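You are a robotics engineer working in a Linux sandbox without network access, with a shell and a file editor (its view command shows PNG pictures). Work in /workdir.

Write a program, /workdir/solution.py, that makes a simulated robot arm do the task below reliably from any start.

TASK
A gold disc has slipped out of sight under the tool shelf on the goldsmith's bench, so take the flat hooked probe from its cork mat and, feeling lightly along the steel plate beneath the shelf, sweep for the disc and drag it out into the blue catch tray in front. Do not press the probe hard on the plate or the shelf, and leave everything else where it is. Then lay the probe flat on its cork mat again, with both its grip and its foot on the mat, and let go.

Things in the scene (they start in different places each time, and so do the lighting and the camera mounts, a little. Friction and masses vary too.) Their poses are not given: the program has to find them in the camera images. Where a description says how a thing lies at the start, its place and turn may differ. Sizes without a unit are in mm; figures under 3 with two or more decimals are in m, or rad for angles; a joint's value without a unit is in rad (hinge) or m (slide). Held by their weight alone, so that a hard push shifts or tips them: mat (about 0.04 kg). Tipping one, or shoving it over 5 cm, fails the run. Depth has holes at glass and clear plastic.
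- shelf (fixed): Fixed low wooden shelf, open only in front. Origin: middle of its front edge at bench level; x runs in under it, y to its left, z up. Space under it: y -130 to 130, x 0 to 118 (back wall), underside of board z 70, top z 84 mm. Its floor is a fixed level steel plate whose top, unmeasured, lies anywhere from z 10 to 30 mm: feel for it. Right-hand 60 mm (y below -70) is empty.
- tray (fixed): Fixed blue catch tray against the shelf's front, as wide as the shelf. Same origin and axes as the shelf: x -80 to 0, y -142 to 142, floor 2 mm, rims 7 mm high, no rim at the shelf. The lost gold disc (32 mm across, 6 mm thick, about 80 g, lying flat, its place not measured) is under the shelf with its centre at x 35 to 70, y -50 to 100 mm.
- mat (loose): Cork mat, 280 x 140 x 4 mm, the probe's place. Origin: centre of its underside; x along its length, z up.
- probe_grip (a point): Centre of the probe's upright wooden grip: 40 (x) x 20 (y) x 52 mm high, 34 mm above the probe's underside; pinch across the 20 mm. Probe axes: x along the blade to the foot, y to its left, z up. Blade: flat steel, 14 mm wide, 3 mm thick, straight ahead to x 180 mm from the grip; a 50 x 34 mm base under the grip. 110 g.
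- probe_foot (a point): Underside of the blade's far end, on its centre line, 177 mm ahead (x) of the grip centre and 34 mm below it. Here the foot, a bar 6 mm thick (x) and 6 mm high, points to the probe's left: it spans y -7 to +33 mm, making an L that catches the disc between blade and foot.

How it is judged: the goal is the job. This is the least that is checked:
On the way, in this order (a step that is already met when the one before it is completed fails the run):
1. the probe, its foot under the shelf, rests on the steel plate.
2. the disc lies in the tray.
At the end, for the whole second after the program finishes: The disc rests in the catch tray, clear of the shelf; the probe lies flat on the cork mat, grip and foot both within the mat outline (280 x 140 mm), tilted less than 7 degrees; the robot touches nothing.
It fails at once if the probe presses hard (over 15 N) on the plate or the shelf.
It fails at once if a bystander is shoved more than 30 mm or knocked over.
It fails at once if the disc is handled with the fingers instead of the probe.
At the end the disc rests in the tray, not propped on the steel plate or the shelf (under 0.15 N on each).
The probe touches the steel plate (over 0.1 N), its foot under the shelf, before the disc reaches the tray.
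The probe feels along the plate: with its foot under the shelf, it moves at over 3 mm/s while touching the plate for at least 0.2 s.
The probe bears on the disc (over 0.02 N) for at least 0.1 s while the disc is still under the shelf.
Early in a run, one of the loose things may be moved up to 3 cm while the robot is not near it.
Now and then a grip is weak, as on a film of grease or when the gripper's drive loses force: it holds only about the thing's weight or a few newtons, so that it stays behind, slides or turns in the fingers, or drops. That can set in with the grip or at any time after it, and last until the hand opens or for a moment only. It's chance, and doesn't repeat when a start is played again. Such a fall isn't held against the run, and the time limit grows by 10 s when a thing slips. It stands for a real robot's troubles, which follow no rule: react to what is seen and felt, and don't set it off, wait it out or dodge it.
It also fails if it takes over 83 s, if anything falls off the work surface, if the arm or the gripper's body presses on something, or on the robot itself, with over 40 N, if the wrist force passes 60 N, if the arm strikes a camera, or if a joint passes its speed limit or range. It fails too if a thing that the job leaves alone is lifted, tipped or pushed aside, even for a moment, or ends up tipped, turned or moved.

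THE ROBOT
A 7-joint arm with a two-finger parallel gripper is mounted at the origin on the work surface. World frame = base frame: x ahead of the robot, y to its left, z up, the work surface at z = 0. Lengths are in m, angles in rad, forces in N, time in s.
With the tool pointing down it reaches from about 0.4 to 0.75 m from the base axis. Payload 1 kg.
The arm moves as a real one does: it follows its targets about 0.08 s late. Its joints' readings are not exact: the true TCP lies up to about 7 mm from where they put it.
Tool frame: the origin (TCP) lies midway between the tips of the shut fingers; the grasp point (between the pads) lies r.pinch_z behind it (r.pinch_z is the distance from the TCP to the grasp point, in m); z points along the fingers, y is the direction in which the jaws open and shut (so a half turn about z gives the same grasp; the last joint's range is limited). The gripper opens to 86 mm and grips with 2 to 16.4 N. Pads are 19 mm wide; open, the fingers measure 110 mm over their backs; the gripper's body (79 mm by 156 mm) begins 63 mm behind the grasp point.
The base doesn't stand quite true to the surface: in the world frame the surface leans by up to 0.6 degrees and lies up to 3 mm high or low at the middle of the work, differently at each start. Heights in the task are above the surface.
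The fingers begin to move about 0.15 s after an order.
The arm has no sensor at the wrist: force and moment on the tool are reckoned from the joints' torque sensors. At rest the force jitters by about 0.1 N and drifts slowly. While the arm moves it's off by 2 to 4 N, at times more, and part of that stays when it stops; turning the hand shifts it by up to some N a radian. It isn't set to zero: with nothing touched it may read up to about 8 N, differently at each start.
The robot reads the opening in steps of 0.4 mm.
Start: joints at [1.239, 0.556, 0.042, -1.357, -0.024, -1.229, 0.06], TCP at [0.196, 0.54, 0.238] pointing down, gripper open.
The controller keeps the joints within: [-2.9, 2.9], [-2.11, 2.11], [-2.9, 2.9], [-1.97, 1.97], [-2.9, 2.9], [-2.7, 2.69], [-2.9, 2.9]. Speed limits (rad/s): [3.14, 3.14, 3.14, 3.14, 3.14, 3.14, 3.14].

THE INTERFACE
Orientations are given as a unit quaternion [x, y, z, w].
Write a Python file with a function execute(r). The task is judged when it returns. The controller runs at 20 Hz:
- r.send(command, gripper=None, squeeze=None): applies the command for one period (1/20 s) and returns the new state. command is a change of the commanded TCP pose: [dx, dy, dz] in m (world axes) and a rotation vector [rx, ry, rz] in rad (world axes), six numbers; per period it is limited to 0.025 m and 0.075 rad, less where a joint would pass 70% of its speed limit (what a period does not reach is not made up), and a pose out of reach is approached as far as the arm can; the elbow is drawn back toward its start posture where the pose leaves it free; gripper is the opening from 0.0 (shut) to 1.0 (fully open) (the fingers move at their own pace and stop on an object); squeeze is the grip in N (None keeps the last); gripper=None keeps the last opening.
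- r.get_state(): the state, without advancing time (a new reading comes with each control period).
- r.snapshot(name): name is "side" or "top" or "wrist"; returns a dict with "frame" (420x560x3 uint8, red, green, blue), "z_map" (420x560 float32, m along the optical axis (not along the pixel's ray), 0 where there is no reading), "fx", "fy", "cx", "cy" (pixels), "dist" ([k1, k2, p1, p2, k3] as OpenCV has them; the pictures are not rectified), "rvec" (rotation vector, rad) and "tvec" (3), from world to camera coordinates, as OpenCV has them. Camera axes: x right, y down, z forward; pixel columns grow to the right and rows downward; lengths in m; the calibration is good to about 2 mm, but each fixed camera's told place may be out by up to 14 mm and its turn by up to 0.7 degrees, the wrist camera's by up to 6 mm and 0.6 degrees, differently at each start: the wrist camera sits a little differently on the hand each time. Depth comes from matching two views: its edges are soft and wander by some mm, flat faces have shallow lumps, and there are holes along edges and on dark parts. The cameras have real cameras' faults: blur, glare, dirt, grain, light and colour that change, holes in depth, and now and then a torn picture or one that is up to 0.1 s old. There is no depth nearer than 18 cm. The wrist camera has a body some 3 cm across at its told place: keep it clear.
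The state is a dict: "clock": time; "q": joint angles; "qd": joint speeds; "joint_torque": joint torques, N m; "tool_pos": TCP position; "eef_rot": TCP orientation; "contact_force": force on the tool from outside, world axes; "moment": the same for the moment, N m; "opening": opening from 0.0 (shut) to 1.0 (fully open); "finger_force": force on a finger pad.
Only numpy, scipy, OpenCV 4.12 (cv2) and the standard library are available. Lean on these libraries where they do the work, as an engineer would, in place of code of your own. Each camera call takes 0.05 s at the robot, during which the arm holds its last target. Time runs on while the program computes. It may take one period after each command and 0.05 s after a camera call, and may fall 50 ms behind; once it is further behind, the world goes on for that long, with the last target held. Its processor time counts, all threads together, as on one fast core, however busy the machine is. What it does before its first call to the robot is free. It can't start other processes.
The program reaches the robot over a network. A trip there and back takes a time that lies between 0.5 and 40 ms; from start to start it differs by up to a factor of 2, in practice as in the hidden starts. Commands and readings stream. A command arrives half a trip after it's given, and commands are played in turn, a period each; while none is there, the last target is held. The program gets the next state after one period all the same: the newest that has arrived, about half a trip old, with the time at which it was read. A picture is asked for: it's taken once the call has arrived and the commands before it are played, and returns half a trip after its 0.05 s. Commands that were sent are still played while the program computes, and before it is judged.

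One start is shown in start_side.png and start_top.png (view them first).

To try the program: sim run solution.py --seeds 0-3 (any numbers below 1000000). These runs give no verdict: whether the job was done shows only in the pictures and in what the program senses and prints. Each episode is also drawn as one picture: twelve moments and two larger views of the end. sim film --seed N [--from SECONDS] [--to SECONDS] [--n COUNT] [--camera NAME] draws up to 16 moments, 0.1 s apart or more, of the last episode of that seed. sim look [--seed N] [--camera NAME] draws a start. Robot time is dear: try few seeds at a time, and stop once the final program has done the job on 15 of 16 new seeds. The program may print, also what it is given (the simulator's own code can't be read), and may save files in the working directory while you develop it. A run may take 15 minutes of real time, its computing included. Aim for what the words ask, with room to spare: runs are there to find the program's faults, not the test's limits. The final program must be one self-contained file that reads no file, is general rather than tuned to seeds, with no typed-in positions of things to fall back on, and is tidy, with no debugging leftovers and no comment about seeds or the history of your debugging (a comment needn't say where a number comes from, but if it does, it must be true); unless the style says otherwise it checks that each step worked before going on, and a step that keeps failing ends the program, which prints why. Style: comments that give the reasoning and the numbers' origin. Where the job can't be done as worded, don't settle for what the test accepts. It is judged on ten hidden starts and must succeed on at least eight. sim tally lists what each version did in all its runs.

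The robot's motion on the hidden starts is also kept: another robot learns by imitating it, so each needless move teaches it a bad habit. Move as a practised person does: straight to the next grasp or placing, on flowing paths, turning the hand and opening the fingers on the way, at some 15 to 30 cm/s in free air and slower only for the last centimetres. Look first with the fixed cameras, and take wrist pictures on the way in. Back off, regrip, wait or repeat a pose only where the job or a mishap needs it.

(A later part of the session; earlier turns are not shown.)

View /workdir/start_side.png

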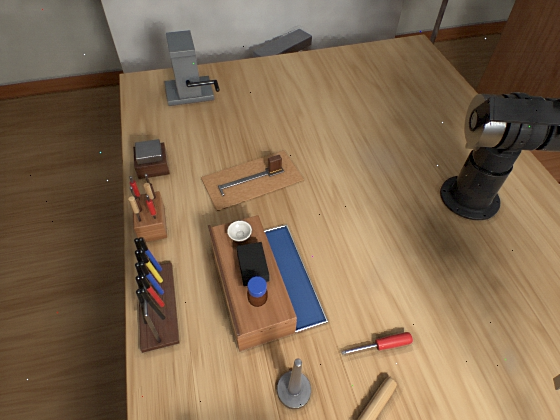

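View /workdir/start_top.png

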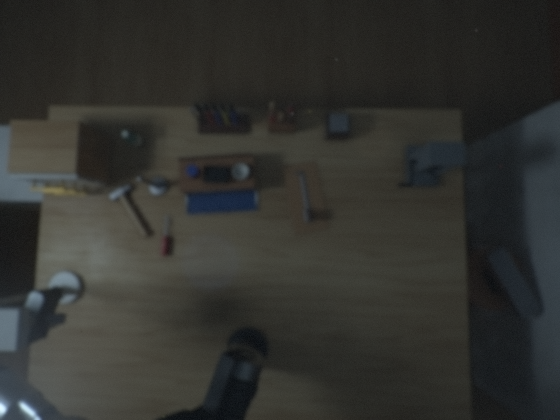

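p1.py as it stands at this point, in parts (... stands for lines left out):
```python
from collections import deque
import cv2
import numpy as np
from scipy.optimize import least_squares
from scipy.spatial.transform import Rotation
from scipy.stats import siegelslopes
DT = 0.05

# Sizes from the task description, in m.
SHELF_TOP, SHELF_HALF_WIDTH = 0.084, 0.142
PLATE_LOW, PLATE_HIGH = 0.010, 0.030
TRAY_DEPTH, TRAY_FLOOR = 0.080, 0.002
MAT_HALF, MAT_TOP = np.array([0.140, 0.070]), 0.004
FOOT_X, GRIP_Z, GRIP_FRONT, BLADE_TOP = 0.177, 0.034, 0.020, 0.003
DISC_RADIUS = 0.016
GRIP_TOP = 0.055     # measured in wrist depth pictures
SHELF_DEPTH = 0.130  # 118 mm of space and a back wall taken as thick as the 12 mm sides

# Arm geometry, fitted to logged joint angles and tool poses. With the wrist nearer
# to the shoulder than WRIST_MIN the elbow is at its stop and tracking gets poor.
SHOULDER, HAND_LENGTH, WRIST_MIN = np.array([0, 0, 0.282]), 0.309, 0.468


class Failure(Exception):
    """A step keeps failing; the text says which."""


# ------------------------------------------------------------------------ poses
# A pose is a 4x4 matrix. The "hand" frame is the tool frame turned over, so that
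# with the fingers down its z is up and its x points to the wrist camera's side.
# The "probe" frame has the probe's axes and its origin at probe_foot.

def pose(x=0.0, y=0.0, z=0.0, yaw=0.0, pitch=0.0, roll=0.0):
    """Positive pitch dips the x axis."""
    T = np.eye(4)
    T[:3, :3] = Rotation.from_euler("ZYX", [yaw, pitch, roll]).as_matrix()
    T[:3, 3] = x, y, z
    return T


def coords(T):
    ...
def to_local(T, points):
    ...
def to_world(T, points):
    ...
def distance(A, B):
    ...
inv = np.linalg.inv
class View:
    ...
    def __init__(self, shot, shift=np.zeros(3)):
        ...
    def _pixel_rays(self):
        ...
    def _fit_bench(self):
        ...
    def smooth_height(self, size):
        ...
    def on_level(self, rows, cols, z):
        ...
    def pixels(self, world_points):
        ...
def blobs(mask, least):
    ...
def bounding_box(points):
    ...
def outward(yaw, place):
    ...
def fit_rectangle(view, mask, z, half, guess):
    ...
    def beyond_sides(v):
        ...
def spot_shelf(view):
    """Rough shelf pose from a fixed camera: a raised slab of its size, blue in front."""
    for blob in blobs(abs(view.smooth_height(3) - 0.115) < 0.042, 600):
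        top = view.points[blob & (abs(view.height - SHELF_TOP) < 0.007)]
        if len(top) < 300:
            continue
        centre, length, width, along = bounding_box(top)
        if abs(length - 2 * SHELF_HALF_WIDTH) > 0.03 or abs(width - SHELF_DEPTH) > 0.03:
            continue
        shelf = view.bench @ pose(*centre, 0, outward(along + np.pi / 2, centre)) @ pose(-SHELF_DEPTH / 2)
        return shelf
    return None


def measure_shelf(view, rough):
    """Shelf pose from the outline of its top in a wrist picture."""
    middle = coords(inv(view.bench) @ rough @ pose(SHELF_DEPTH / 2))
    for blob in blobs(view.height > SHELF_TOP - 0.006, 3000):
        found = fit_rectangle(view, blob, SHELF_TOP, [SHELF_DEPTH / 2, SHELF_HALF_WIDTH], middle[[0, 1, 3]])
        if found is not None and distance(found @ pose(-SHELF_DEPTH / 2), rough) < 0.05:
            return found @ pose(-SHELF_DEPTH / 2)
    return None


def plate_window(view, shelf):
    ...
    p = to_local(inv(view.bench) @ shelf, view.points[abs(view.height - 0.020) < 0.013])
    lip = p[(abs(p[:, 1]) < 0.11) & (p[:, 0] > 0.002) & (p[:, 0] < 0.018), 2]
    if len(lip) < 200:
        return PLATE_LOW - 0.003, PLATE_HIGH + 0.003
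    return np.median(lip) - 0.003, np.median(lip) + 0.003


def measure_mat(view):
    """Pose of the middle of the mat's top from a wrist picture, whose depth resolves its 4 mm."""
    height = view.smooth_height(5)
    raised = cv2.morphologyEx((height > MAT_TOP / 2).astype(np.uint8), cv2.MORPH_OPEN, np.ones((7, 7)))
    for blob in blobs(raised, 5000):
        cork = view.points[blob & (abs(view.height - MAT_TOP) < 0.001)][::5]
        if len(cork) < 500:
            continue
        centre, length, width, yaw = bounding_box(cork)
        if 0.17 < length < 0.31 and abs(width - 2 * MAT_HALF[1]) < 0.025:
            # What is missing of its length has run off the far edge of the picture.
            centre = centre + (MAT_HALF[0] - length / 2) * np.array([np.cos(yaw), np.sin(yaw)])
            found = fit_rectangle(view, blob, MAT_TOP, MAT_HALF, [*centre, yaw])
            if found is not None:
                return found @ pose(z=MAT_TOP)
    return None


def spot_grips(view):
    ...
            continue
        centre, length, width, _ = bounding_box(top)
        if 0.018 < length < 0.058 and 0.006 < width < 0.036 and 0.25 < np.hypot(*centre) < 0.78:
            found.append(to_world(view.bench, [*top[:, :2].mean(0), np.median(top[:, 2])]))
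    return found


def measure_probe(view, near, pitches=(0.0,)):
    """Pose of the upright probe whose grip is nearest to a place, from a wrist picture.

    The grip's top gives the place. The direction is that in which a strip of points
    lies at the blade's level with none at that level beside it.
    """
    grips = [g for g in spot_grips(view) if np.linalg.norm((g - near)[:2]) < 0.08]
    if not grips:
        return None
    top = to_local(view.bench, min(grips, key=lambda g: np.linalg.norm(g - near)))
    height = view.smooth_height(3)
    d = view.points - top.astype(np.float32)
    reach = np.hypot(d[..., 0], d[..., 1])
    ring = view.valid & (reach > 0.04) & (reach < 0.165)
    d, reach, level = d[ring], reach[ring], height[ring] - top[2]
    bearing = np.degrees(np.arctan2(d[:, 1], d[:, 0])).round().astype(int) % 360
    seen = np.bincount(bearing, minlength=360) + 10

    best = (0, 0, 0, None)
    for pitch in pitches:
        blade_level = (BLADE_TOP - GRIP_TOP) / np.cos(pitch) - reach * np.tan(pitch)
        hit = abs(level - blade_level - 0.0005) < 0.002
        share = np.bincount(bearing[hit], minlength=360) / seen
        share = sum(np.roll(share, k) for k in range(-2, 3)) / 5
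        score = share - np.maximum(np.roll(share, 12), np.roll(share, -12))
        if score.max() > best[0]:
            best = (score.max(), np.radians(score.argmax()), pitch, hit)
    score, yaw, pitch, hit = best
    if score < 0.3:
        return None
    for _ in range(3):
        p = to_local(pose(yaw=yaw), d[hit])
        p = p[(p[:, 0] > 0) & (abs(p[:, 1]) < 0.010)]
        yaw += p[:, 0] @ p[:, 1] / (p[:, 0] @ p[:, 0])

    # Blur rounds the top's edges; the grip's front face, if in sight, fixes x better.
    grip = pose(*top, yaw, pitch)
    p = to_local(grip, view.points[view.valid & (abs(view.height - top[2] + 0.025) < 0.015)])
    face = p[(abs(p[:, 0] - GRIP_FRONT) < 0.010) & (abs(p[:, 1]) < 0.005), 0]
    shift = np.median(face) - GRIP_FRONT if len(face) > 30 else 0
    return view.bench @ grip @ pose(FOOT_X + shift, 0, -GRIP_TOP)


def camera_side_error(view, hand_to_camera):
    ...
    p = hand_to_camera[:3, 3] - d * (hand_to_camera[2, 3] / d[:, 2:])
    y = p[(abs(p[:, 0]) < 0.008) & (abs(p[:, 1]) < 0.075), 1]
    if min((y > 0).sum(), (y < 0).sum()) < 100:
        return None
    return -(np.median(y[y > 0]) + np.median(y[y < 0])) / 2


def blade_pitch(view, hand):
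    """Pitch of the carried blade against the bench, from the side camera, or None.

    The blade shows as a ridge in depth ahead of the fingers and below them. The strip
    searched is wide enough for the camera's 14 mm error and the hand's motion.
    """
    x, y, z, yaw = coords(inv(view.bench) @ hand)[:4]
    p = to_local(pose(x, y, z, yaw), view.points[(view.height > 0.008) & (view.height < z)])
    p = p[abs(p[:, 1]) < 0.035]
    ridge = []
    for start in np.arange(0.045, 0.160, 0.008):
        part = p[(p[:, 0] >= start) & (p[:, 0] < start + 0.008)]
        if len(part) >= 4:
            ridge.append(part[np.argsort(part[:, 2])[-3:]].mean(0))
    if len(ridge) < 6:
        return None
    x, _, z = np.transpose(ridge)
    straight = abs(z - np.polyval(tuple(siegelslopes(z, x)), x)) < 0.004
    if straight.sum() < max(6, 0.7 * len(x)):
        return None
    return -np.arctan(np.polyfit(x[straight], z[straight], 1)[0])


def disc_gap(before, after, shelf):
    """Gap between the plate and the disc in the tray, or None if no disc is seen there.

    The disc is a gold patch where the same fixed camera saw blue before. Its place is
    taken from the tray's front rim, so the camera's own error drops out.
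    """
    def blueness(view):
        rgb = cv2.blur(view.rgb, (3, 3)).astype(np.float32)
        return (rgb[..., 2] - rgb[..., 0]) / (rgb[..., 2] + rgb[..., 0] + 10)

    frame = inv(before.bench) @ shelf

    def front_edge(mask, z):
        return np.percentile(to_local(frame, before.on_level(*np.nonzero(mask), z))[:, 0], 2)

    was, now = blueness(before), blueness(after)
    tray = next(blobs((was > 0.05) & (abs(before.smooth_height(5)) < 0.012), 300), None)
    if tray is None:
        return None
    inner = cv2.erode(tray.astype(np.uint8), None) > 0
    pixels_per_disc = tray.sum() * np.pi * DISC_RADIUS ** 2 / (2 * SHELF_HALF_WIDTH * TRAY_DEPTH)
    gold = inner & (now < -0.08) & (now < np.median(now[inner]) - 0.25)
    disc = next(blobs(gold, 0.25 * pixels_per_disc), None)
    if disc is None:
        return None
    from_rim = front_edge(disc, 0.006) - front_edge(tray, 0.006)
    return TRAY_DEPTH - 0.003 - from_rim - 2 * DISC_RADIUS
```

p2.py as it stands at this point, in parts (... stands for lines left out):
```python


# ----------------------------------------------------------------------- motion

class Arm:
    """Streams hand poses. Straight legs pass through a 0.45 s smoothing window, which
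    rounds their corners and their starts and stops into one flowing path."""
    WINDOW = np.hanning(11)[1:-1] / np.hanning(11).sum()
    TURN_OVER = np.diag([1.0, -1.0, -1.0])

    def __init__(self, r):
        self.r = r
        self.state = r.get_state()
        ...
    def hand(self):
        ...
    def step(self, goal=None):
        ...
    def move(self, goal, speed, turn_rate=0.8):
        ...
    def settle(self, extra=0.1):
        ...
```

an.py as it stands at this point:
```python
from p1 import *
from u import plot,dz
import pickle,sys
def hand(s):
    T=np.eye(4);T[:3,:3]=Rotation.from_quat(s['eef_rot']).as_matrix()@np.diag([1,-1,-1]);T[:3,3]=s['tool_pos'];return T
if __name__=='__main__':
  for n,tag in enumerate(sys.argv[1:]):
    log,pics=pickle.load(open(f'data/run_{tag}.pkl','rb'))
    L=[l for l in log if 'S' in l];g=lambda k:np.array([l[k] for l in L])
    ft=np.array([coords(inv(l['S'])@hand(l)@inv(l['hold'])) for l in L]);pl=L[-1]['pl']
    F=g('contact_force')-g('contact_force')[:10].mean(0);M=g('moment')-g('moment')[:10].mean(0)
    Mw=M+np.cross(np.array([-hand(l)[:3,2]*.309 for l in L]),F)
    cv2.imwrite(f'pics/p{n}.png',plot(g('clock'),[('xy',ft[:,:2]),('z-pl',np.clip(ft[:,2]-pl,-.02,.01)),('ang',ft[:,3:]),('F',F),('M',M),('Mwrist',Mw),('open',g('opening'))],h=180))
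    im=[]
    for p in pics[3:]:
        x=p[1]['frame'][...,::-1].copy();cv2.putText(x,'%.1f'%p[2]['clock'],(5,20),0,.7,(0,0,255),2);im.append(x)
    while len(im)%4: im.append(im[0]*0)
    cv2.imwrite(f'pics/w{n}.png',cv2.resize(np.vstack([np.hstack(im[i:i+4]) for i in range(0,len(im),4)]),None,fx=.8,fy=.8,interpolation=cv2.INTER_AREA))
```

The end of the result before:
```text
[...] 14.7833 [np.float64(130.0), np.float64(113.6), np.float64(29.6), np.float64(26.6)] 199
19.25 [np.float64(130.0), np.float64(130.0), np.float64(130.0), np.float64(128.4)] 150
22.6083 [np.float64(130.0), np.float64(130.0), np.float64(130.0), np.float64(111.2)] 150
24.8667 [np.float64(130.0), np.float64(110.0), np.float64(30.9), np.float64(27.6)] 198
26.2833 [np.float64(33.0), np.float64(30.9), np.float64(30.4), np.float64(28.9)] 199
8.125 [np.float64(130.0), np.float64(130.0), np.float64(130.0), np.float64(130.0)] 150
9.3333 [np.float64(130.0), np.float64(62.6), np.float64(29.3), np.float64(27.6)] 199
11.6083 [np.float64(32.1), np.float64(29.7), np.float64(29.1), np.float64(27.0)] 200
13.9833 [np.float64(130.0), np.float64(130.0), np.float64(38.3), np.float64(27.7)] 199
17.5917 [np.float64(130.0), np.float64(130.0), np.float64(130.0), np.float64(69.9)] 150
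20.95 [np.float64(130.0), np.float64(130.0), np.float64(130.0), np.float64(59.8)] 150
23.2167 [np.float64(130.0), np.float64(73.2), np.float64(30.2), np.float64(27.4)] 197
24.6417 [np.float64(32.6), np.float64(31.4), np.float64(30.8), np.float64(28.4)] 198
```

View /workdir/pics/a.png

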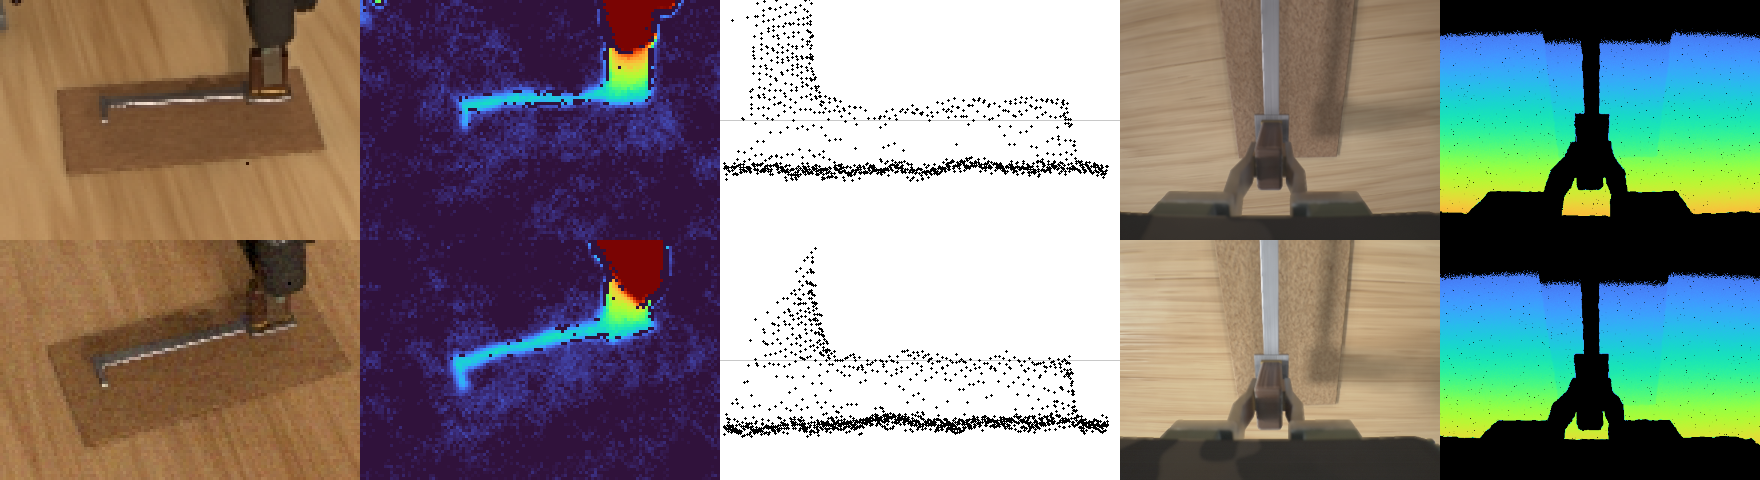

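```bash
cd /workdir; python3 - <<'E'
s=open('p1.py').read()
a=s.index("def blade_pitch");b=s.index("def disc_gap")
s=s[:a]+'''def blade_pitch(view, hand, hand_height):
    """Pitch of the carried blade against the bench, from the side camera, or None.

    The blade shows as a ridge in depth ahead of the fingers. The ridge is too lumpy for
    its own slope to be of use, so its height is compared with that of the fingers. The
    strip searched allows for the camera's 14 mm error and for the hand's motion.
    """
    x, y, _, yaw = coords(hand)[:4]
    below_fingers = (view.height > 0.010) & (view.height < hand_height - 0.010)
    p = to_local(pose(x, y, hand_height, yaw), view.points[below_fingers])
    p = p[abs(p[:, 1]) < 0.040]
    ridge = []
    for start in np.arange(0.064, 0.155, 0.008):
        part = p[(p[:, 0] >= start) & (p[:, 0] < start + 0.008)]
        if len(part) >= 3:
            ridge.append(part[np.argsort(part[:, 2])[-3:]].mean(0))
    if len(ridge) < 3:
        return None
    x, _, z = np.transpose(ridge)
    return np.median(np.arctan2(-z, x) - np.arcsin((GRASP_Z - BLADE_TOP) / np.hypot(x, z)))


'''+s[b:]
s=s.replace("    gold = inner & (now < -0.08) & (now < np.median(now[inner]) - 0.25)\n","    gold = inner & (now < min(-0.08, np.median(now[inner]) - 0.25)) & (after.smooth_height(3) < 0.025)\n")
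s=s.replace('''        if found is not None and distance(found @ pose(-SHELF_DEPTH / 2), rough) < 0.05:
            return found @ pose(-SHELF_DEPTH / 2)
''','''        if found is None or distance(found @ pose(-SHELF_DEPTH / 2), rough) > 0.05:
            continue
        # Seen from the front, the outline takes in some of the board's face; that face fixes x.
        p = to_local(inv(view.bench) @ found, view.points[abs(view.height - 0.077) < 0.003])
        face = p[(abs(p[:, 0] + SHELF_DEPTH / 2) < 0.012) & (abs(p[:, 1]) < 0.12), 0]
        return found @ pose(np.median(face) if len(face) > 50 else -SHELF_DEPTH / 2)
''')
s=s.replace('''a raised slab of its size, blue in front."""''','''a raised slab of its size, open toward the robot."""''')
s=s.replace('''        shelf = view.bench @ pose(*centre, 0, outward(along + np.pi / 2, centre)) @ pose(-SHELF_DEPTH / 2)
        return shelf
''','''        return view.bench @ pose(*centre, 0, outward(along + np.pi / 2, centre)) @ pose(-SHELF_DEPTH / 2)
''')
s=s.replace("FOOT_X, GRIP_Z, GRIP_FRONT, BLADE_TOP = 0.177, 0.034, 0.020, 0.003","FOOT_X, GRIP_FRONT, BLADE_TOP = 0.177, 0.020, 0.003")
s=s.replace("0.309, 0.468\n",'''0.309, 0.465

# The pinch is a little above and behind the grip's centre, which keeps the wrist camera
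# clear of the things on the shelf; the hand leans outward to gain reach near the base.
GRASP_X, GRASP_Z, GRASP_TILT = -0.180, 0.040, np.radians(6)
SQUEEZE = 16.4       # the most there is: the long blade's weight tries to turn the grip
OPEN = 0.65          # 56 mm, so 18 mm to spare on each side of the grip

# The foot's path, in the shelf's frame.
FRONT_X = -0.035     # safely in front of the shelf
LANE_Y = -0.103      # in the empty lane, the blade 20 mm from the right wall
DEEP_X = 0.101       # 12 mm behind the farthest disc, 14 mm short of the back wall
LEFT_Y = 0.081       # hooks the leftmost disc by 14 mm, and stops 10 mm short of jamming it
OUT_X = -0.050       # far enough for the foot to be still at speed at the plate's edge
CARRY_Z = 0.045      # over the highest plate, under the board, and low enough for a safe drop

# Probe pitch, foot down, so that only the foot touches the plate. At SWEEP_PITCH the
# blade is 2 mm off the plate at the nearest disc, and still catches its 6 mm edge.
FEEL_PITCH, SWEEP_PITCH = np.radians(3.5), np.radians(1.8)

FAST, CARRY = 0.30, 0.22  # m/s, with the hand empty and with the probe
BLOCKED_N = 8.0      # twice the force error in motion, about half of the 15 N allowed
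LAST_TRY_S = 60.0    # a sweep begun later leaves too little of the 83 s to tidy up
''')
s=s.replace('''    """A step keeps failing; the text says which."""
''','''    """A step keeps failing; the text says which."""


class Slipped(Exception):
    """The probe has turned in the fingers or left them."""


class Blocked(Exception):
    """A guarded move met something."""
''')
s='''"""Fetch the gold disc from under the shelf with the hooked probe, then put the probe back.

The fixed cameras give rough places; wrist pictures on the way to the probe give exact
ones. The probe goes in along the empty right-hand lane, feels down to the plate, sweeps
left behind wherever the disc may be, and pulls it out in the corner of its L. The disc's
drag (tenths of a newton) is far below the force noise, so the sweep covers the whole width.
"""
'''+s
open('p1.py','w').write(s)
E
cat > p2.py <<'E'


# ----------------------------------------------------------------------- motion

def reach_pitch(pivot, hand_on_pivot=np.eye(4)):
    """Least extra pitch about a frame that swings the wrist far enough from the shoulder."""
    wrist = to_world(hand_on_pivot, [0, 0, HAND_LENGTH])
    pitches = np.arange(0, 0.7, 0.005)
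    places = to_world(pivot, Rotation.from_euler("y", pitches[:, None]).apply(wrist))
    fine = np.linalg.norm(places - SHOULDER, axis=1) >= WRIST_MIN
    return pitches[fine.argmax() if fine.any() else -1]


def in_reach(pivot, hand_on_pivot=np.eye(4)):
    """The hand's pose, pitched about the pivot as far as reach demands."""
    return pivot @ pose(pitch=reach_pitch(pivot, hand_on_pivot)) @ hand_on_pivot


def pinch(tilt):
    """The hand's pose in the probe's frame."""
    return pose(GRASP_X, 0, GRASP_Z, 0, tilt)


class Arm:
    """Streams hand poses. Straight legs pass through a 0.45 s smoothing window, which
    rounds their corners, starts and stops into one flowing path."""
    WINDOW = np.hanning(11)[1:-1] / np.hanning(11).sum()
    TURN_OVER = np.diag([1.0, -1.0, -1.0])

    def __init__(self, r):
        self.r = r
        self.state = r.get_state()
        self.tcp = pose(z=-r.pinch_z)
        self.opening = 1.0
        self.holding = False
        self.goal = self.hand()
        self.sent = deque([coords(self.goal @ self.tcp)] * 3, maxlen=3)
        self.queue = deque([self.sent[0]] * len(self.WINDOW), maxlen=len(self.WINDOW))
        self.offset = np.zeros(6)
        self.forces = deque([self.state["contact_force"]] * 16, maxlen=16)

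    def hand(self):
        T = np.eye(4)
        T[:3, :3] = Rotation.from_quat(self.state["eef_rot"]).as_matrix() @ self.TURN_OVER
        T[:3, 3] = self.state["tool_pos"]
        return T @ inv(self.tcp)

    def step(self, goal=None):
        if goal is not None:
            self.goal = goal
        self.queue.append(coords(self.goal @ self.tcp))
        new, old = self.WINDOW @ np.array(self.queue) - self.offset, self.sent[-1]
        turn = Rotation.from_euler("ZYX", new[3:]) * Rotation.from_euler("ZYX", old[3:]).inv()
        self.state = self.r.send(np.r_[new[:3] - old[:3], turn.as_rotvec()], self.opening, SQUEEZE)
        self.sent.append(new)
        self.forces.append(self.state["contact_force"])
        # Commands are increments, so an offset between target and arm stays unless it
        # is learnt. An axis that is moving shows mostly lag and is left out.
        steady = abs(new - self.sent[0]) < 0.002
        self.offset += 0.06 * steady * (coords(self.hand() @ self.tcp) - self.sent[0] - self.offset)
        if self.holding and self.state["opening"] < 0.17:  # the 20 mm grip reads 0.23
            raise Slipped("the probe has left the fingers")

    def move(self, goal, speed, watch=None):
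        """Run a straight leg; it ends early, returning True, once watch() is true."""
        a, b = coords(self.goal), coords(goal)
        seconds = max(np.linalg.norm((b - a)[:3]) / speed, abs(b - a)[3:].max() / 0.9)
        n = max(1, round(seconds / DT))
        for i in range(1, n + 1):
            self.step(pose(*(a + (b - a) * i / n)))
            if watch and watch():
                return True
        return False

    def settle(self, watch=None):
        """Let the smoothed path and the arm catch up with the goal."""
        for _ in self.WINDOW:
            self.step()
            if watch and watch():
                return True
        return False

    def halt(self):
        """Stop at the target last sent, dropping the rest of the smoothed path."""
        here = self.sent[-1] + self.offset
        self.queue.extend([here] * len(self.WINDOW))
        self.goal = pose(*here) @ inv(self.tcp)

    def force_rise(self):
        """Upward force now, over that of 0.3 to 0.75 s ago: the reading's drift drops out."""
        up = np.array(self.forces)[:, 2]
        return up[-3:].mean() - np.median(up[:10])

    def guard(self):
        """A watch that raises Blocked when the force departs from what it is now."""
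        zero = np.median(self.forces, axis=0)

        def watch():
            if np.linalg.norm(self.forces[-1] - zero) > BLOCKED_N:
                self.halt()
                raise Blocked
        return watch


# ---------------------------------------------------------------------- the job

class Job:
    def __init__(self, r):
        self.r = r
        self.arm = Arm(r)
        self.camera_error = 0.0
        self.first_views = {}
        self.shelf = self.plate_window = None
        self.mat = self.resting_place = None
        self.tilt = GRASP_TILT  # the hand's pitch on the probe
        self.sweeps = 0
        self.gap = None         # between the plate and the disc, once that is seen in the tray

    def wrist_view(self):
        return View(self.r.snapshot("wrist"), self.camera_error * self.arm.hand()[:3, 1])

    def foot(self, hand):
        """Coordinates of the held probe in the shelf's frame."""
        return coords(inv(self.shelf) @ hand @ inv(pinch(self.tilt)))

    def foot_at(self, x, y, z, pitch=FEEL_PITCH):
        return in_reach(self.shelf @ pose(x, y, z, 0, pitch), pinch(self.tilt))

    def height(self, hand):
        """Height over the bench, as measured at the shelf or at the mat, whichever is nearer."""
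        levels = self.shelf, self.resting_place @ pose(-FOOT_X / 2, 0, -MAT_TOP)
        return to_local(min(levels, key=lambda T: distance(T, hand)), hand[:3, 3])[2]

    # ---- finding things

    def survey(self):
        """Rough places from the fixed cameras. Returns that of the grip's top."""
        for _ in range(4):
            self.first_views = {name: View(self.r.snapshot(name)) for name in ("side", "top")}
            side, top = self.first_views.values()
            shelves = [s for s in (spot_shelf(top), spot_shelf(side)) if s is not None]
            seen = spot_grips(side), spot_grips(top)
            grips = [(a + b) / 2 for a in seen[0] for b in seen[1] if np.linalg.norm((a - b)[:2]) < 0.05]
            grips = grips or [found[0] for found in seen if len(found) == 1]
            view = self.wrist_view()
            error = camera_side_error(view, inv(self.arm.hand()) @ view.camera)
            if shelves and grips and error is not None and abs(error) < 0.010:
                self.shelf, self.camera_error = shelves[0], error
                return grips[0]
        raise Failure("the cameras don't show the shelf, the probe and the fingers")

    def fly_past_shelf(self):
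        """Measure the shelf on the arc from the start to the probe, which passes its front."""
        arm = self.arm

        def viewpoint(y):
            # The camera, 67 mm ahead of the fingers, sees the board's face and the plate's lip.
            return in_reach(self.shelf @ pose(-0.125, y, 0.26))

        arm.move(viewpoint(0.12), FAST)
        arm.move(viewpoint(0.04), 0.22)
        # A stale or torn picture would misplace the shelf, so two of them have to agree.
        found = []
        for y in (0.0, -0.03, -0.05, -0.06, -0.06, -0.06):
            arm.move(viewpoint(y), 0.13)
            view = self.wrist_view()
            shelf = measure_shelf(view, self.shelf)
            if shelf is None:
                continue
            for other in found:
                if distance(shelf, other) < 0.003 and abs(coords(shelf)[3] - coords(other)[3]) < 0.015:
                    self.shelf = pose(*(coords(shelf) + coords(other)) / 2)
                    self.plate_window = plate_window(view, shelf)
                    return
            found.append(shelf)
        raise Failure("the wrist camera can't measure the shelf")

    def find_probe(self, grip, pitches=(0.0,)):
        """Fly toward a grip's rough place and measure the probe from about 15 cm above it."""
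        arm = self.arm
        above = in_reach(pose(*grip, coords(self.shelf)[3] / 2) @ pose(0.035, 0, 0.15))
        arm.move(above, FAST)
        for _ in range(4):
            view = self.wrist_view()
            probe = measure_probe(view, grip, pitches)
            if probe is not None:
                self.note_mat(view, probe)
                return probe
            arm.settle()
        raise Failure("the wrist camera can't find the probe standing upright")

    def note_mat(self, view, probe):
        """The probe is to go back along the mat's middle; failing a sight of that, where it lay."""
        mat = measure_mat(view)
        if mat is not None:
            self.mat, self.resting_place = mat, mat @ pose(FOOT_X / 2 + 0.005)
        elif self.resting_place is None:
            self.resting_place = probe

    # ---- handling the probe

    def pick_up(self, probe, pitches=(0.0,)):
        """Come down on the grip, checking from close by that it is still there, and pinch it."""
        arm = self.arm
        arm.opening = OPEN
        for _ in range(5):
            self.tilt = GRASP_TILT + reach_pitch(probe @ pinch(GRASP_TILT))
            if distance(arm.goal, probe @ pose(z=0.05) @ pinch(self.tilt)) > 0.04:
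                arm.move(probe @ pose(z=0.07) @ pinch(self.tilt), CARRY)
            arm.move(probe @ pose(z=0.045) @ pinch(self.tilt), 0.10)
            view = self.wrist_view()
            seen = measure_probe(view, to_world(probe, [-FOOT_X, 0, GRIP_TOP]), pitches)
            if seen is not None:
                moved = distance(seen @ pinch(0), probe @ pinch(0)) > 0.008 or distance(seen, probe) > 0.015
                probe = seen
                if not moved:
                    break
                self.note_mat(view, probe)
            arm.settle()
        else:
            raise Failure("the wrist pictures of the probe don't agree")
        arm.move(probe @ pinch(self.tilt), 0.10)
        for i in range(30):
            if i == 3:  # the fingers start late, so they are told before the hand is at rest
                arm.opening = 0.0
            arm.step()
            if i > 9 and arm.state["finger_force"] > 0.9 * SQUEEZE:
                break
        arm.holding = True
        if abs(arm.state["opening"] - 0.23) > 0.05:
            raise Slipped("the fingers didn't shut across the grip")
        self.tilt = coords(inv(probe) @ arm.hand())[4]

    def check_squeeze(self):
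        if self.arm.state["finger_force"] < 0.3 * SQUEEZE:
            raise Slipped("the gripper has lost its force")

    def check_hold(self):
        """See that the carried blade hasn't dipped. Returns the side view used."""
        for _ in range(2):
            view = View(self.r.snapshot("side"))
            hand = self.arm.hand()
            pitch = blade_pitch(view, hand, self.height(hand))
            if pitch is None:
                continue
            dip = pitch - self.foot(hand)[4]
            if abs(dip) < 0.11:
                if abs(dip) > 0.05:  # more than the measurement's scatter: allow for it
                    self.tilt -= dip
                return view
        if pitch is not None:
            raise Slipped("the probe has turned in the fingers")
        return view

    def carry(self, goal, speed=CARRY):
        self.arm.move(goal, speed, self.check_squeeze)

    def carry_part(self, goal, length):
        """Carry the probe only so far toward a goal."""
        a, b = coords(self.arm.goal), coords(goal)
        self.carry(pose(*(a + (b - a) * np.clip(length / distance(self.arm.goal, goal), 0, 1))))

    def lift_clear(self):
        """Raise the probe to carrying height, drawing it out first if it is under the shelf."""
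        arm = self.arm
        x, y, z, yaw, pitch, _ = self.foot(arm.goal)
        if x > FRONT_X + 0.01 and abs(y) < SHELF_HALF_WIDTH:
            for depth in (x - 0.005, FRONT_X):
                foot = self.shelf @ pose(depth, np.clip(y, LANE_Y, LEFT_Y), CARRY_Z, yaw, FEEL_PITCH)
                arm.move(in_reach(foot, pinch(self.tilt)), 0.12)
        else:
            lowest = self.height(arm.goal @ inv(pinch(self.tilt)))
            self.carry(pose(z=CARRY_Z - lowest) @ arm.goal, 0.15)

    def set_down(self, touch):
        """Lower the hand toward a pose until the probe's base bears, and let go."""
        arm = self.arm
        arm.holding = False
        if arm.state["opening"] > 0.17:
            def bears():  # the foot alone gives way at about 1.5 N
                return arm.force_rise() > 3.5
            if (arm.move(pose(z=0.012) @ touch, 0.10, bears)
                    or arm.move(pose(z=-0.003) @ touch, 0.03, bears) or arm.settle(bears)):
                arm.halt()
        arm.opening = OPEN
        for _ in range(20):
            arm.step()
            if arm.state["opening"] > 0.45:
                return
        raise Failure("the gripper doesn't open")

    def rise_and_look(self, pitches=(0.0,)):
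        """Leave the released probe straight upward and measure where it lies."""
        grip = to_world(self.arm.goal, [0, 0, GRIP_TOP - GRASP_Z])
        self.arm.move(pose(z=0.045) @ self.arm.goal, 0.2)
        return self.find_probe(grip, pitches)

    def recover(self):
        """After a slip: put the probe down on the spot, rather than drag it about, and find it again."""
        arm = self.arm
        arm.halt()
        pitches = np.radians(np.arange(-22, 4.1, 1.0))  # it may lie across a rim or the plate's edge
        if arm.state["opening"] > 0.17:
            self.set_down(in_reach(pose(z=GRASP_Z - self.height(arm.goal)) @ arm.goal))
            return self.rise_and_look(pitches), pitches
        self.set_down(arm.goal)
        here = arm.goal[:3, 3]
        arm.move(pose(z=0.20 - self.height(arm.goal)) @ arm.goal, FAST)
        arm.settle()
        grips = spot_grips(View(self.r.snapshot("side"))) + spot_grips(self.wrist_view())
        grip = min(grips, key=lambda g: np.linalg.norm(g - here), default=np.r_[here[:2], GRIP_TOP])
        return self.find_probe(grip, pitches), pitches

    def lay_on_mat(self):
        """Carry the probe to the mat, release it, and return its pose as seen afterward."""
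        arm = self.arm

        def over_mat(z):  # foot slightly first, so that it settles flat as the base comes down
            return self.resting_place @ pose(GRASP_X, 0, GRASP_Z + z, 0, self.tilt + 0.02)

        side = np.sign(self.foot(over_mat(0))[1])
        if side * self.foot(arm.goal)[1] < 0.17:  # pass the shelf's corner before reaching forward
            self.carry(self.foot_at(OUT_X, side * 0.18, CARRY_Z))
        # A dangling foot would shove the light mat, so look just before reaching it.
        self.carry_part(over_mat(CARRY_Z), distance(arm.goal, over_mat(CARRY_Z)) - 0.06)
        self.check_hold()
        self.carry(over_mat(CARRY_Z - 0.005))
        self.set_down(over_mat(0))
        return self.rise_and_look()

    def lies_on_mat(self, probe):
        ends = to_world(probe, [[0, 0, 0], [-FOOT_X, 0, 0]])
        if self.mat is None:
            return distance(probe, self.resting_place) < 0.015
        return (abs(to_local(self.mat, ends)[:, :2]) < MAT_HALF - 0.012).all()

    # ---- the stroke under the shelf

    def go_to_lane(self):
        y = self.foot(self.arm.goal)[1]
        if abs(y) > 0.21:  # from beside the shelf: round its corner, with room for the 33 mm foot
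            corner = self.foot_at(FRONT_X - 0.005, np.sign(y) * 0.20, CARRY_Z)
            self.carry_part(corner, 0.06)
            self.check_hold()
            self.carry(corner)
        self.carry(self.foot_at(FRONT_X, LANE_Y, CARRY_Z), 0.18)
        self.check_hold()

    def feel_plate(self):
        """Go in and lower the foot until it touches. Returns the plate's height, or None."""
        arm = self.arm
        low, high = self.plate_window
        guard = arm.guard()
        start = high + 0.008  # leaves 0.7 s of slow descent to zero the force on
        arm.move(self.foot_at(0.03, LANE_Y, CARRY_Z), 0.15, guard)
        arm.move(self.foot_at(DEEP_X - 0.02, LANE_Y, start + 0.003), 0.15, guard)
        arm.move(self.foot_at(DEEP_X, LANE_Y, start), 0.06, guard)

        def touched():
            guard()
            return arm.force_rise() > 0.9 and self.foot(arm.hand())[2] < high - 0.001

        if arm.move(self.foot_at(DEEP_X, LANE_Y, low - 0.010), 0.012, touched) or arm.settle(touched):
            # The force takes about 2 mm of travel to stand out of the noise.
            return np.clip(self.foot(arm.hand())[2] + 0.002, low, high)
        return None

    def sweep_and_pull(self, plate):
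        """Sweep left and pull out, the foot resting on the plate all the way.

        The arm wanders 3 mm in height and the force reading is too rough to steer by.
        But the probe turns between the pads at about 1.5 N on its foot, so the pinch
        serves as a slip clutch: the hand keeps rolling forward about the pads, and the
        foot bears on the plate with that force and no more. The roll is kept small
        until the camera has drawn back from the shelf; then it also wins the reach
        that the end of the pull needs.
        """
        arm = self.arm
        guard = arm.guard()
        back, _, up = to_world(pose(pitch=SWEEP_PITCH), [GRASP_X, 0, GRASP_Z])

        def hand(x, y, pitch):
            return in_reach(self.shelf @ pose(x + back, y, plate + up, 0, pitch))

        def pitch_now():
            return coords(inv(self.shelf) @ arm.goal)[4]

        left = LEFT_Y + 0.003 * (self.sweeps - 1)  # a missed disc may lie nearer the wall
        try:
            arm.move(hand(DEEP_X, left, pitch_now() + 0.07), 0.10, guard)
            arm.move(hand(DEEP_X - 0.015, left + 0.001, pitch_now() + 0.03), 0.06, guard)
            arm.move(hand(0.060, left + 0.002, pitch_now() + 0.03), 0.14, guard)
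            # Briskly over the edge: a disc that creeps over it stays leaning on the plate.
            arm.move(hand(0.0, left + 0.002, pitch_now() + 0.05), 0.27, guard)
        finally:
            self.tilt = pitch_now() - SWEEP_PITCH
        arm.move(self.foot_at(OUT_X, left + 0.002, plate, SWEEP_PITCH), 0.27)

    def look_for_disc(self):
        """Head for the right-hand lane, which is also the way home, and look in the tray."""
        x, y, z = self.foot(self.arm.goal)[:3]
        if z < CARRY_Z - 0.005:
            self.carry(self.foot_at(OUT_X, y - 0.02, CARRY_Z))
        if y > LANE_Y:
            self.carry(self.foot_at(OUT_X, LANE_Y, CARRY_Z))
        self.gap = disc_gap(self.first_views["side"], self.check_hold(), self.shelf)
        if self.gap is None:
            self.gap = disc_gap(self.first_views["top"], View(self.r.snapshot("top")), self.shelf)

    def wants_sweep(self):
        return self.gap is None and self.sweeps < 4 and self.arm.state["clock"] < LAST_TRY_S

    def fetch_disc(self):
        if self.sweeps and self.gap is None:  # a slip may have come after the disc fell
            self.look_for_disc()
        # A probe picked up near the base is held too slanted for the camera to clear the
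        # things on the shelf; it has to go by the mat for a fresh grip.
        while self.wants_sweep() and self.tilt < GRASP_TILT + 0.04:
            self.go_to_lane()
            self.sweeps += 1
            try:
                plate = self.feel_plate()
                if plate is not None:
                    self.sweep_and_pull(plate)
                else:
                    print("The plate wasn't felt.")
                    self.lift_clear()
            except Blocked:
                print("The probe met something under the shelf.")
                self.lift_clear()
            self.look_for_disc()

    def run(self):
        grip = self.survey()
        self.fly_past_shelf()
        probe, pitches = self.find_probe(grip), (0.0,)
        for _ in range(6):
            try:
                self.pick_up(probe, pitches)
                self.lift_clear()
                self.fetch_disc()
                probe, pitches = self.lay_on_mat(), (0.0,)
            except Slipped as why:
                print(f"Slip at {self.arm.state['clock']:.1f} s: {why}.")
                probe, pitches = self.recover()
            if self.lies_on_mat(probe) and not self.wants_sweep():
                break
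        else:
            raise Failure("the probe keeps slipping or missing its mat")
        if self.gap is None:
            raise Failure("the disc didn't come out into the tray")
        print(f"Done: the disc is in the tray, about {1000 * self.gap:.0f} mm from the plate.")


def execute(r):
    cv2.setNumThreads(1)
    job = Job(r)
    try:
        job.run()
    except Failure as why:
        print(f"Stopped: {why}.")
    job.arm.holding = False
    job.arm.settle()
E
cat > dbg.py <<'E'

np.set_printoptions(precision=4,suppress=True,linewidth=170)
_J=[None]
def _wrap(name,fmt):
    f=globals()[name]
    def g(*a):
        o=f(*a);print('%.1f'%_J[0].arm.state['clock'],name,None if o is None else fmt(o));return o
    globals()[name]=g
for _n in('measure_shelf','measure_probe','measure_mat'): _wrap(_n,coords)
_wrap('blade_pitch',lambda o:'dip %.3f'%(o-_J[0].foot(_J[0].arm.hand())[4]));_wrap('disc_gap',lambda o:'%.4f'%o)
_i=Job.__init__
def _init(s,r): _i(s,r);_J[0]=s
Job.__init__=_init
_f=Job.feel_plate
def _feel(s):
    s.r.notes.update(S=s.shelf,hold=pinch(s.tilt)@s.arm.tcp,pl=np.mean(s.plate_window));o=_f(s);print('%.1f'%s.arm.state['clock'],'plate seen %.4f'%np.mean(s.plate_window),'felt',o,'at %.4f'%s.foot(s.arm.hand())[2]);return o
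Job.feel_plate=_feel
E
cat > mk.sh <<'E'
cat p1.py p2.py > solution.py; cat solution.py dbg.py rec.py > run.py
E
sh mk.sh; sim run run.py --seeds 0-2
```

```text
seed 0: ran (20.02 s, 0.07 s of it while the program computed)
  peaks (forces smoothed over 0.04 s; joint_speed as a share of its limit): {'wrist_N': 13.91, 'joint_speed': 0.25}
  printed:
    2.4 measure_shelf [ 0.5259  0.0616 -0.     -0.1146  0.0156  0.0111]
    2.7 measure_shelf None
    2.9 measure_shelf None
    3.1 measure_shelf [ 0.5262  0.0626  0.0004 -0.1161  0.0159  0.0129]
    4.5 measure_probe [ 0.5482 -0.3797  0.0003 -0.0284  0.0114  0.024 ]
    4.5 measure_mat [ 0.4572 -0.3551  0.0019 -0.0373  0.0117  0.0239]
    5.3 measure_probe [ 0.5504 -0.3813  0.0027 -0.021   0.0109  0.0244]
    6.8 blade_pitch dip 0.044
    8.5 blade_pitch dip 0.031
    10.9 plate seen 0.0240 felt 0.025582568880389824 at 0.0236
    14.5 blade_pitch dip 0.035
    14.5 disc_gap 0.0192
    15.9 blade_pitch dip 0.060
    18.2 measure_probe [ 0.5517 -0.3574  0.0034 -0.0314  0.0124  0.0225]
    18.2 measure_mat [ 0.4586 -0.3576  0.0045 -0.0412  0.0126  0.0224]
    Done: the disc is in the tray, about 19 mm from the plate.
    tag -0.12339
seed 1: ran (19.65 s, 0.07 s of it while the program computed)
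  peaks (forces smoothed over 0.04 s; joint_speed as a share of its limit): {'wrist_N': 11.88, 'joint_speed': 0.26}
  printed:
    2.1 measure_shelf [ 0.5036  0.1744 -0.0029  0.1085  0.0235 -0.0007]
    2.4 measure_shelf [ 0.5038  0.1746 -0.003   0.1096  0.0238  0.0004]
    4.0 measure_probe [ 0.5645 -0.3302 -0.001  -0.0729  0.0222  0.0092]
    4.0 measure_mat [ 0.4597 -0.3108  0.0019 -0.117   0.0226  0.0082]
    4.8 measure_probe [ 0.5666 -0.3298  0.0008 -0.0618  0.0206  0.0105]
    6.4 blade_pitch dip 0.015
    8.0 blade_pitch dip 0.001
    10.5 plate seen 0.0266 felt 0.027881213247343252 at 0.0259
    14.1 blade_pitch dip 0.008
    14.1 disc_gap 0.0154
    15.5 blade_pitch dip 0.030
    17.8 measure_probe [ 0.5543 -0.3219  0.0015 -0.1157  0.0223  0.0073]
    17.8 measure_mat [ 0.4613 -0.312   0.004  -0.1188  0.0224  0.0072]
    Done: the disc is in the tray, about 15 mm from the plate.
    tag -0.09578
seed 2: ran (19.54 s, 0.12 s of it while the program computed)
  peaks (forces smoothed over 0.04 s; joint_speed as a share of its limit): {'wrist_N': 9.59, 'joint_speed': 0.23}
  printed:
    2.3 measure_shelf [ 0.5517  0.1636 -0.0034  0.058   0.0108 -0.    ]
    2.6 measure_shelf [ 0.5518  0.1643 -0.0036  0.0565  0.0106  0.0008]
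    4.0 measure_probe [ 0.6373 -0.2768 -0.0033 -0.0164  0.0097  0.0097]
    4.0 measure_mat [ 0.5333 -0.2686 -0.0019  0.0325  0.0092  0.0102]
    4.8 measure_probe [ 0.6396 -0.2759 -0.0021 -0.0012  0.0088  0.0098]
    6.4 blade_pitch dip 0.000
    7.9 blade_pitch dip -0.039
    10.5 plate seen 0.0146 felt 0.01482567794154283 at 0.0128
    14.1 blade_pitch dip -0.015
    14.1 disc_gap 0.0183
    15.5 blade_pitch dip 0.031
    17.7 measure_probe [ 0.6285 -0.2667 -0.0009  0.0317  0.0089  0.0078]
    17.7 measure_mat [ 0.5351 -0.2694  0.0002  0.0337  0.0089  0.0078]
    Done: the disc is in the tray, about 18 mm from the plate.
    tag -0.13571
seed 0 drawn, picture: /workdir/pics/film_13_0.png
seed 1 drawn, picture: /workdir/pics/film_13_1.png
seed 2 drawn, picture: /workdir/pics/film_13_2.png
3 run
```

```bash
cd /workdir; python3 - <<'E'
s=open('an.py').read()
s=s.replace("('ang',ft[:,3:]),('F',F),('M',M),('Mwrist',Mw),('open',g('opening'))],h=180)","('graspz',np.clip([to_local(l['S'],to_world(hand(l),[0,0,.0115]))[2]-pl-.04 for l in L],-.003,.015)),('F',F)],h=150)").replace("-.02,.01","-.05,.015")
s+="""  cv2.imwrite('pics/p.png',np.vstack([cv2.imread(f'pics/p{n}.png') for n in range(len(sys.argv)-1)]))
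"""
open('an.py','w').write(s)
E
python3 an.py -0.12339 -0.09578 -0.13571
```

View /workdir/pics/p.png

View /workdir/pics/w0.png

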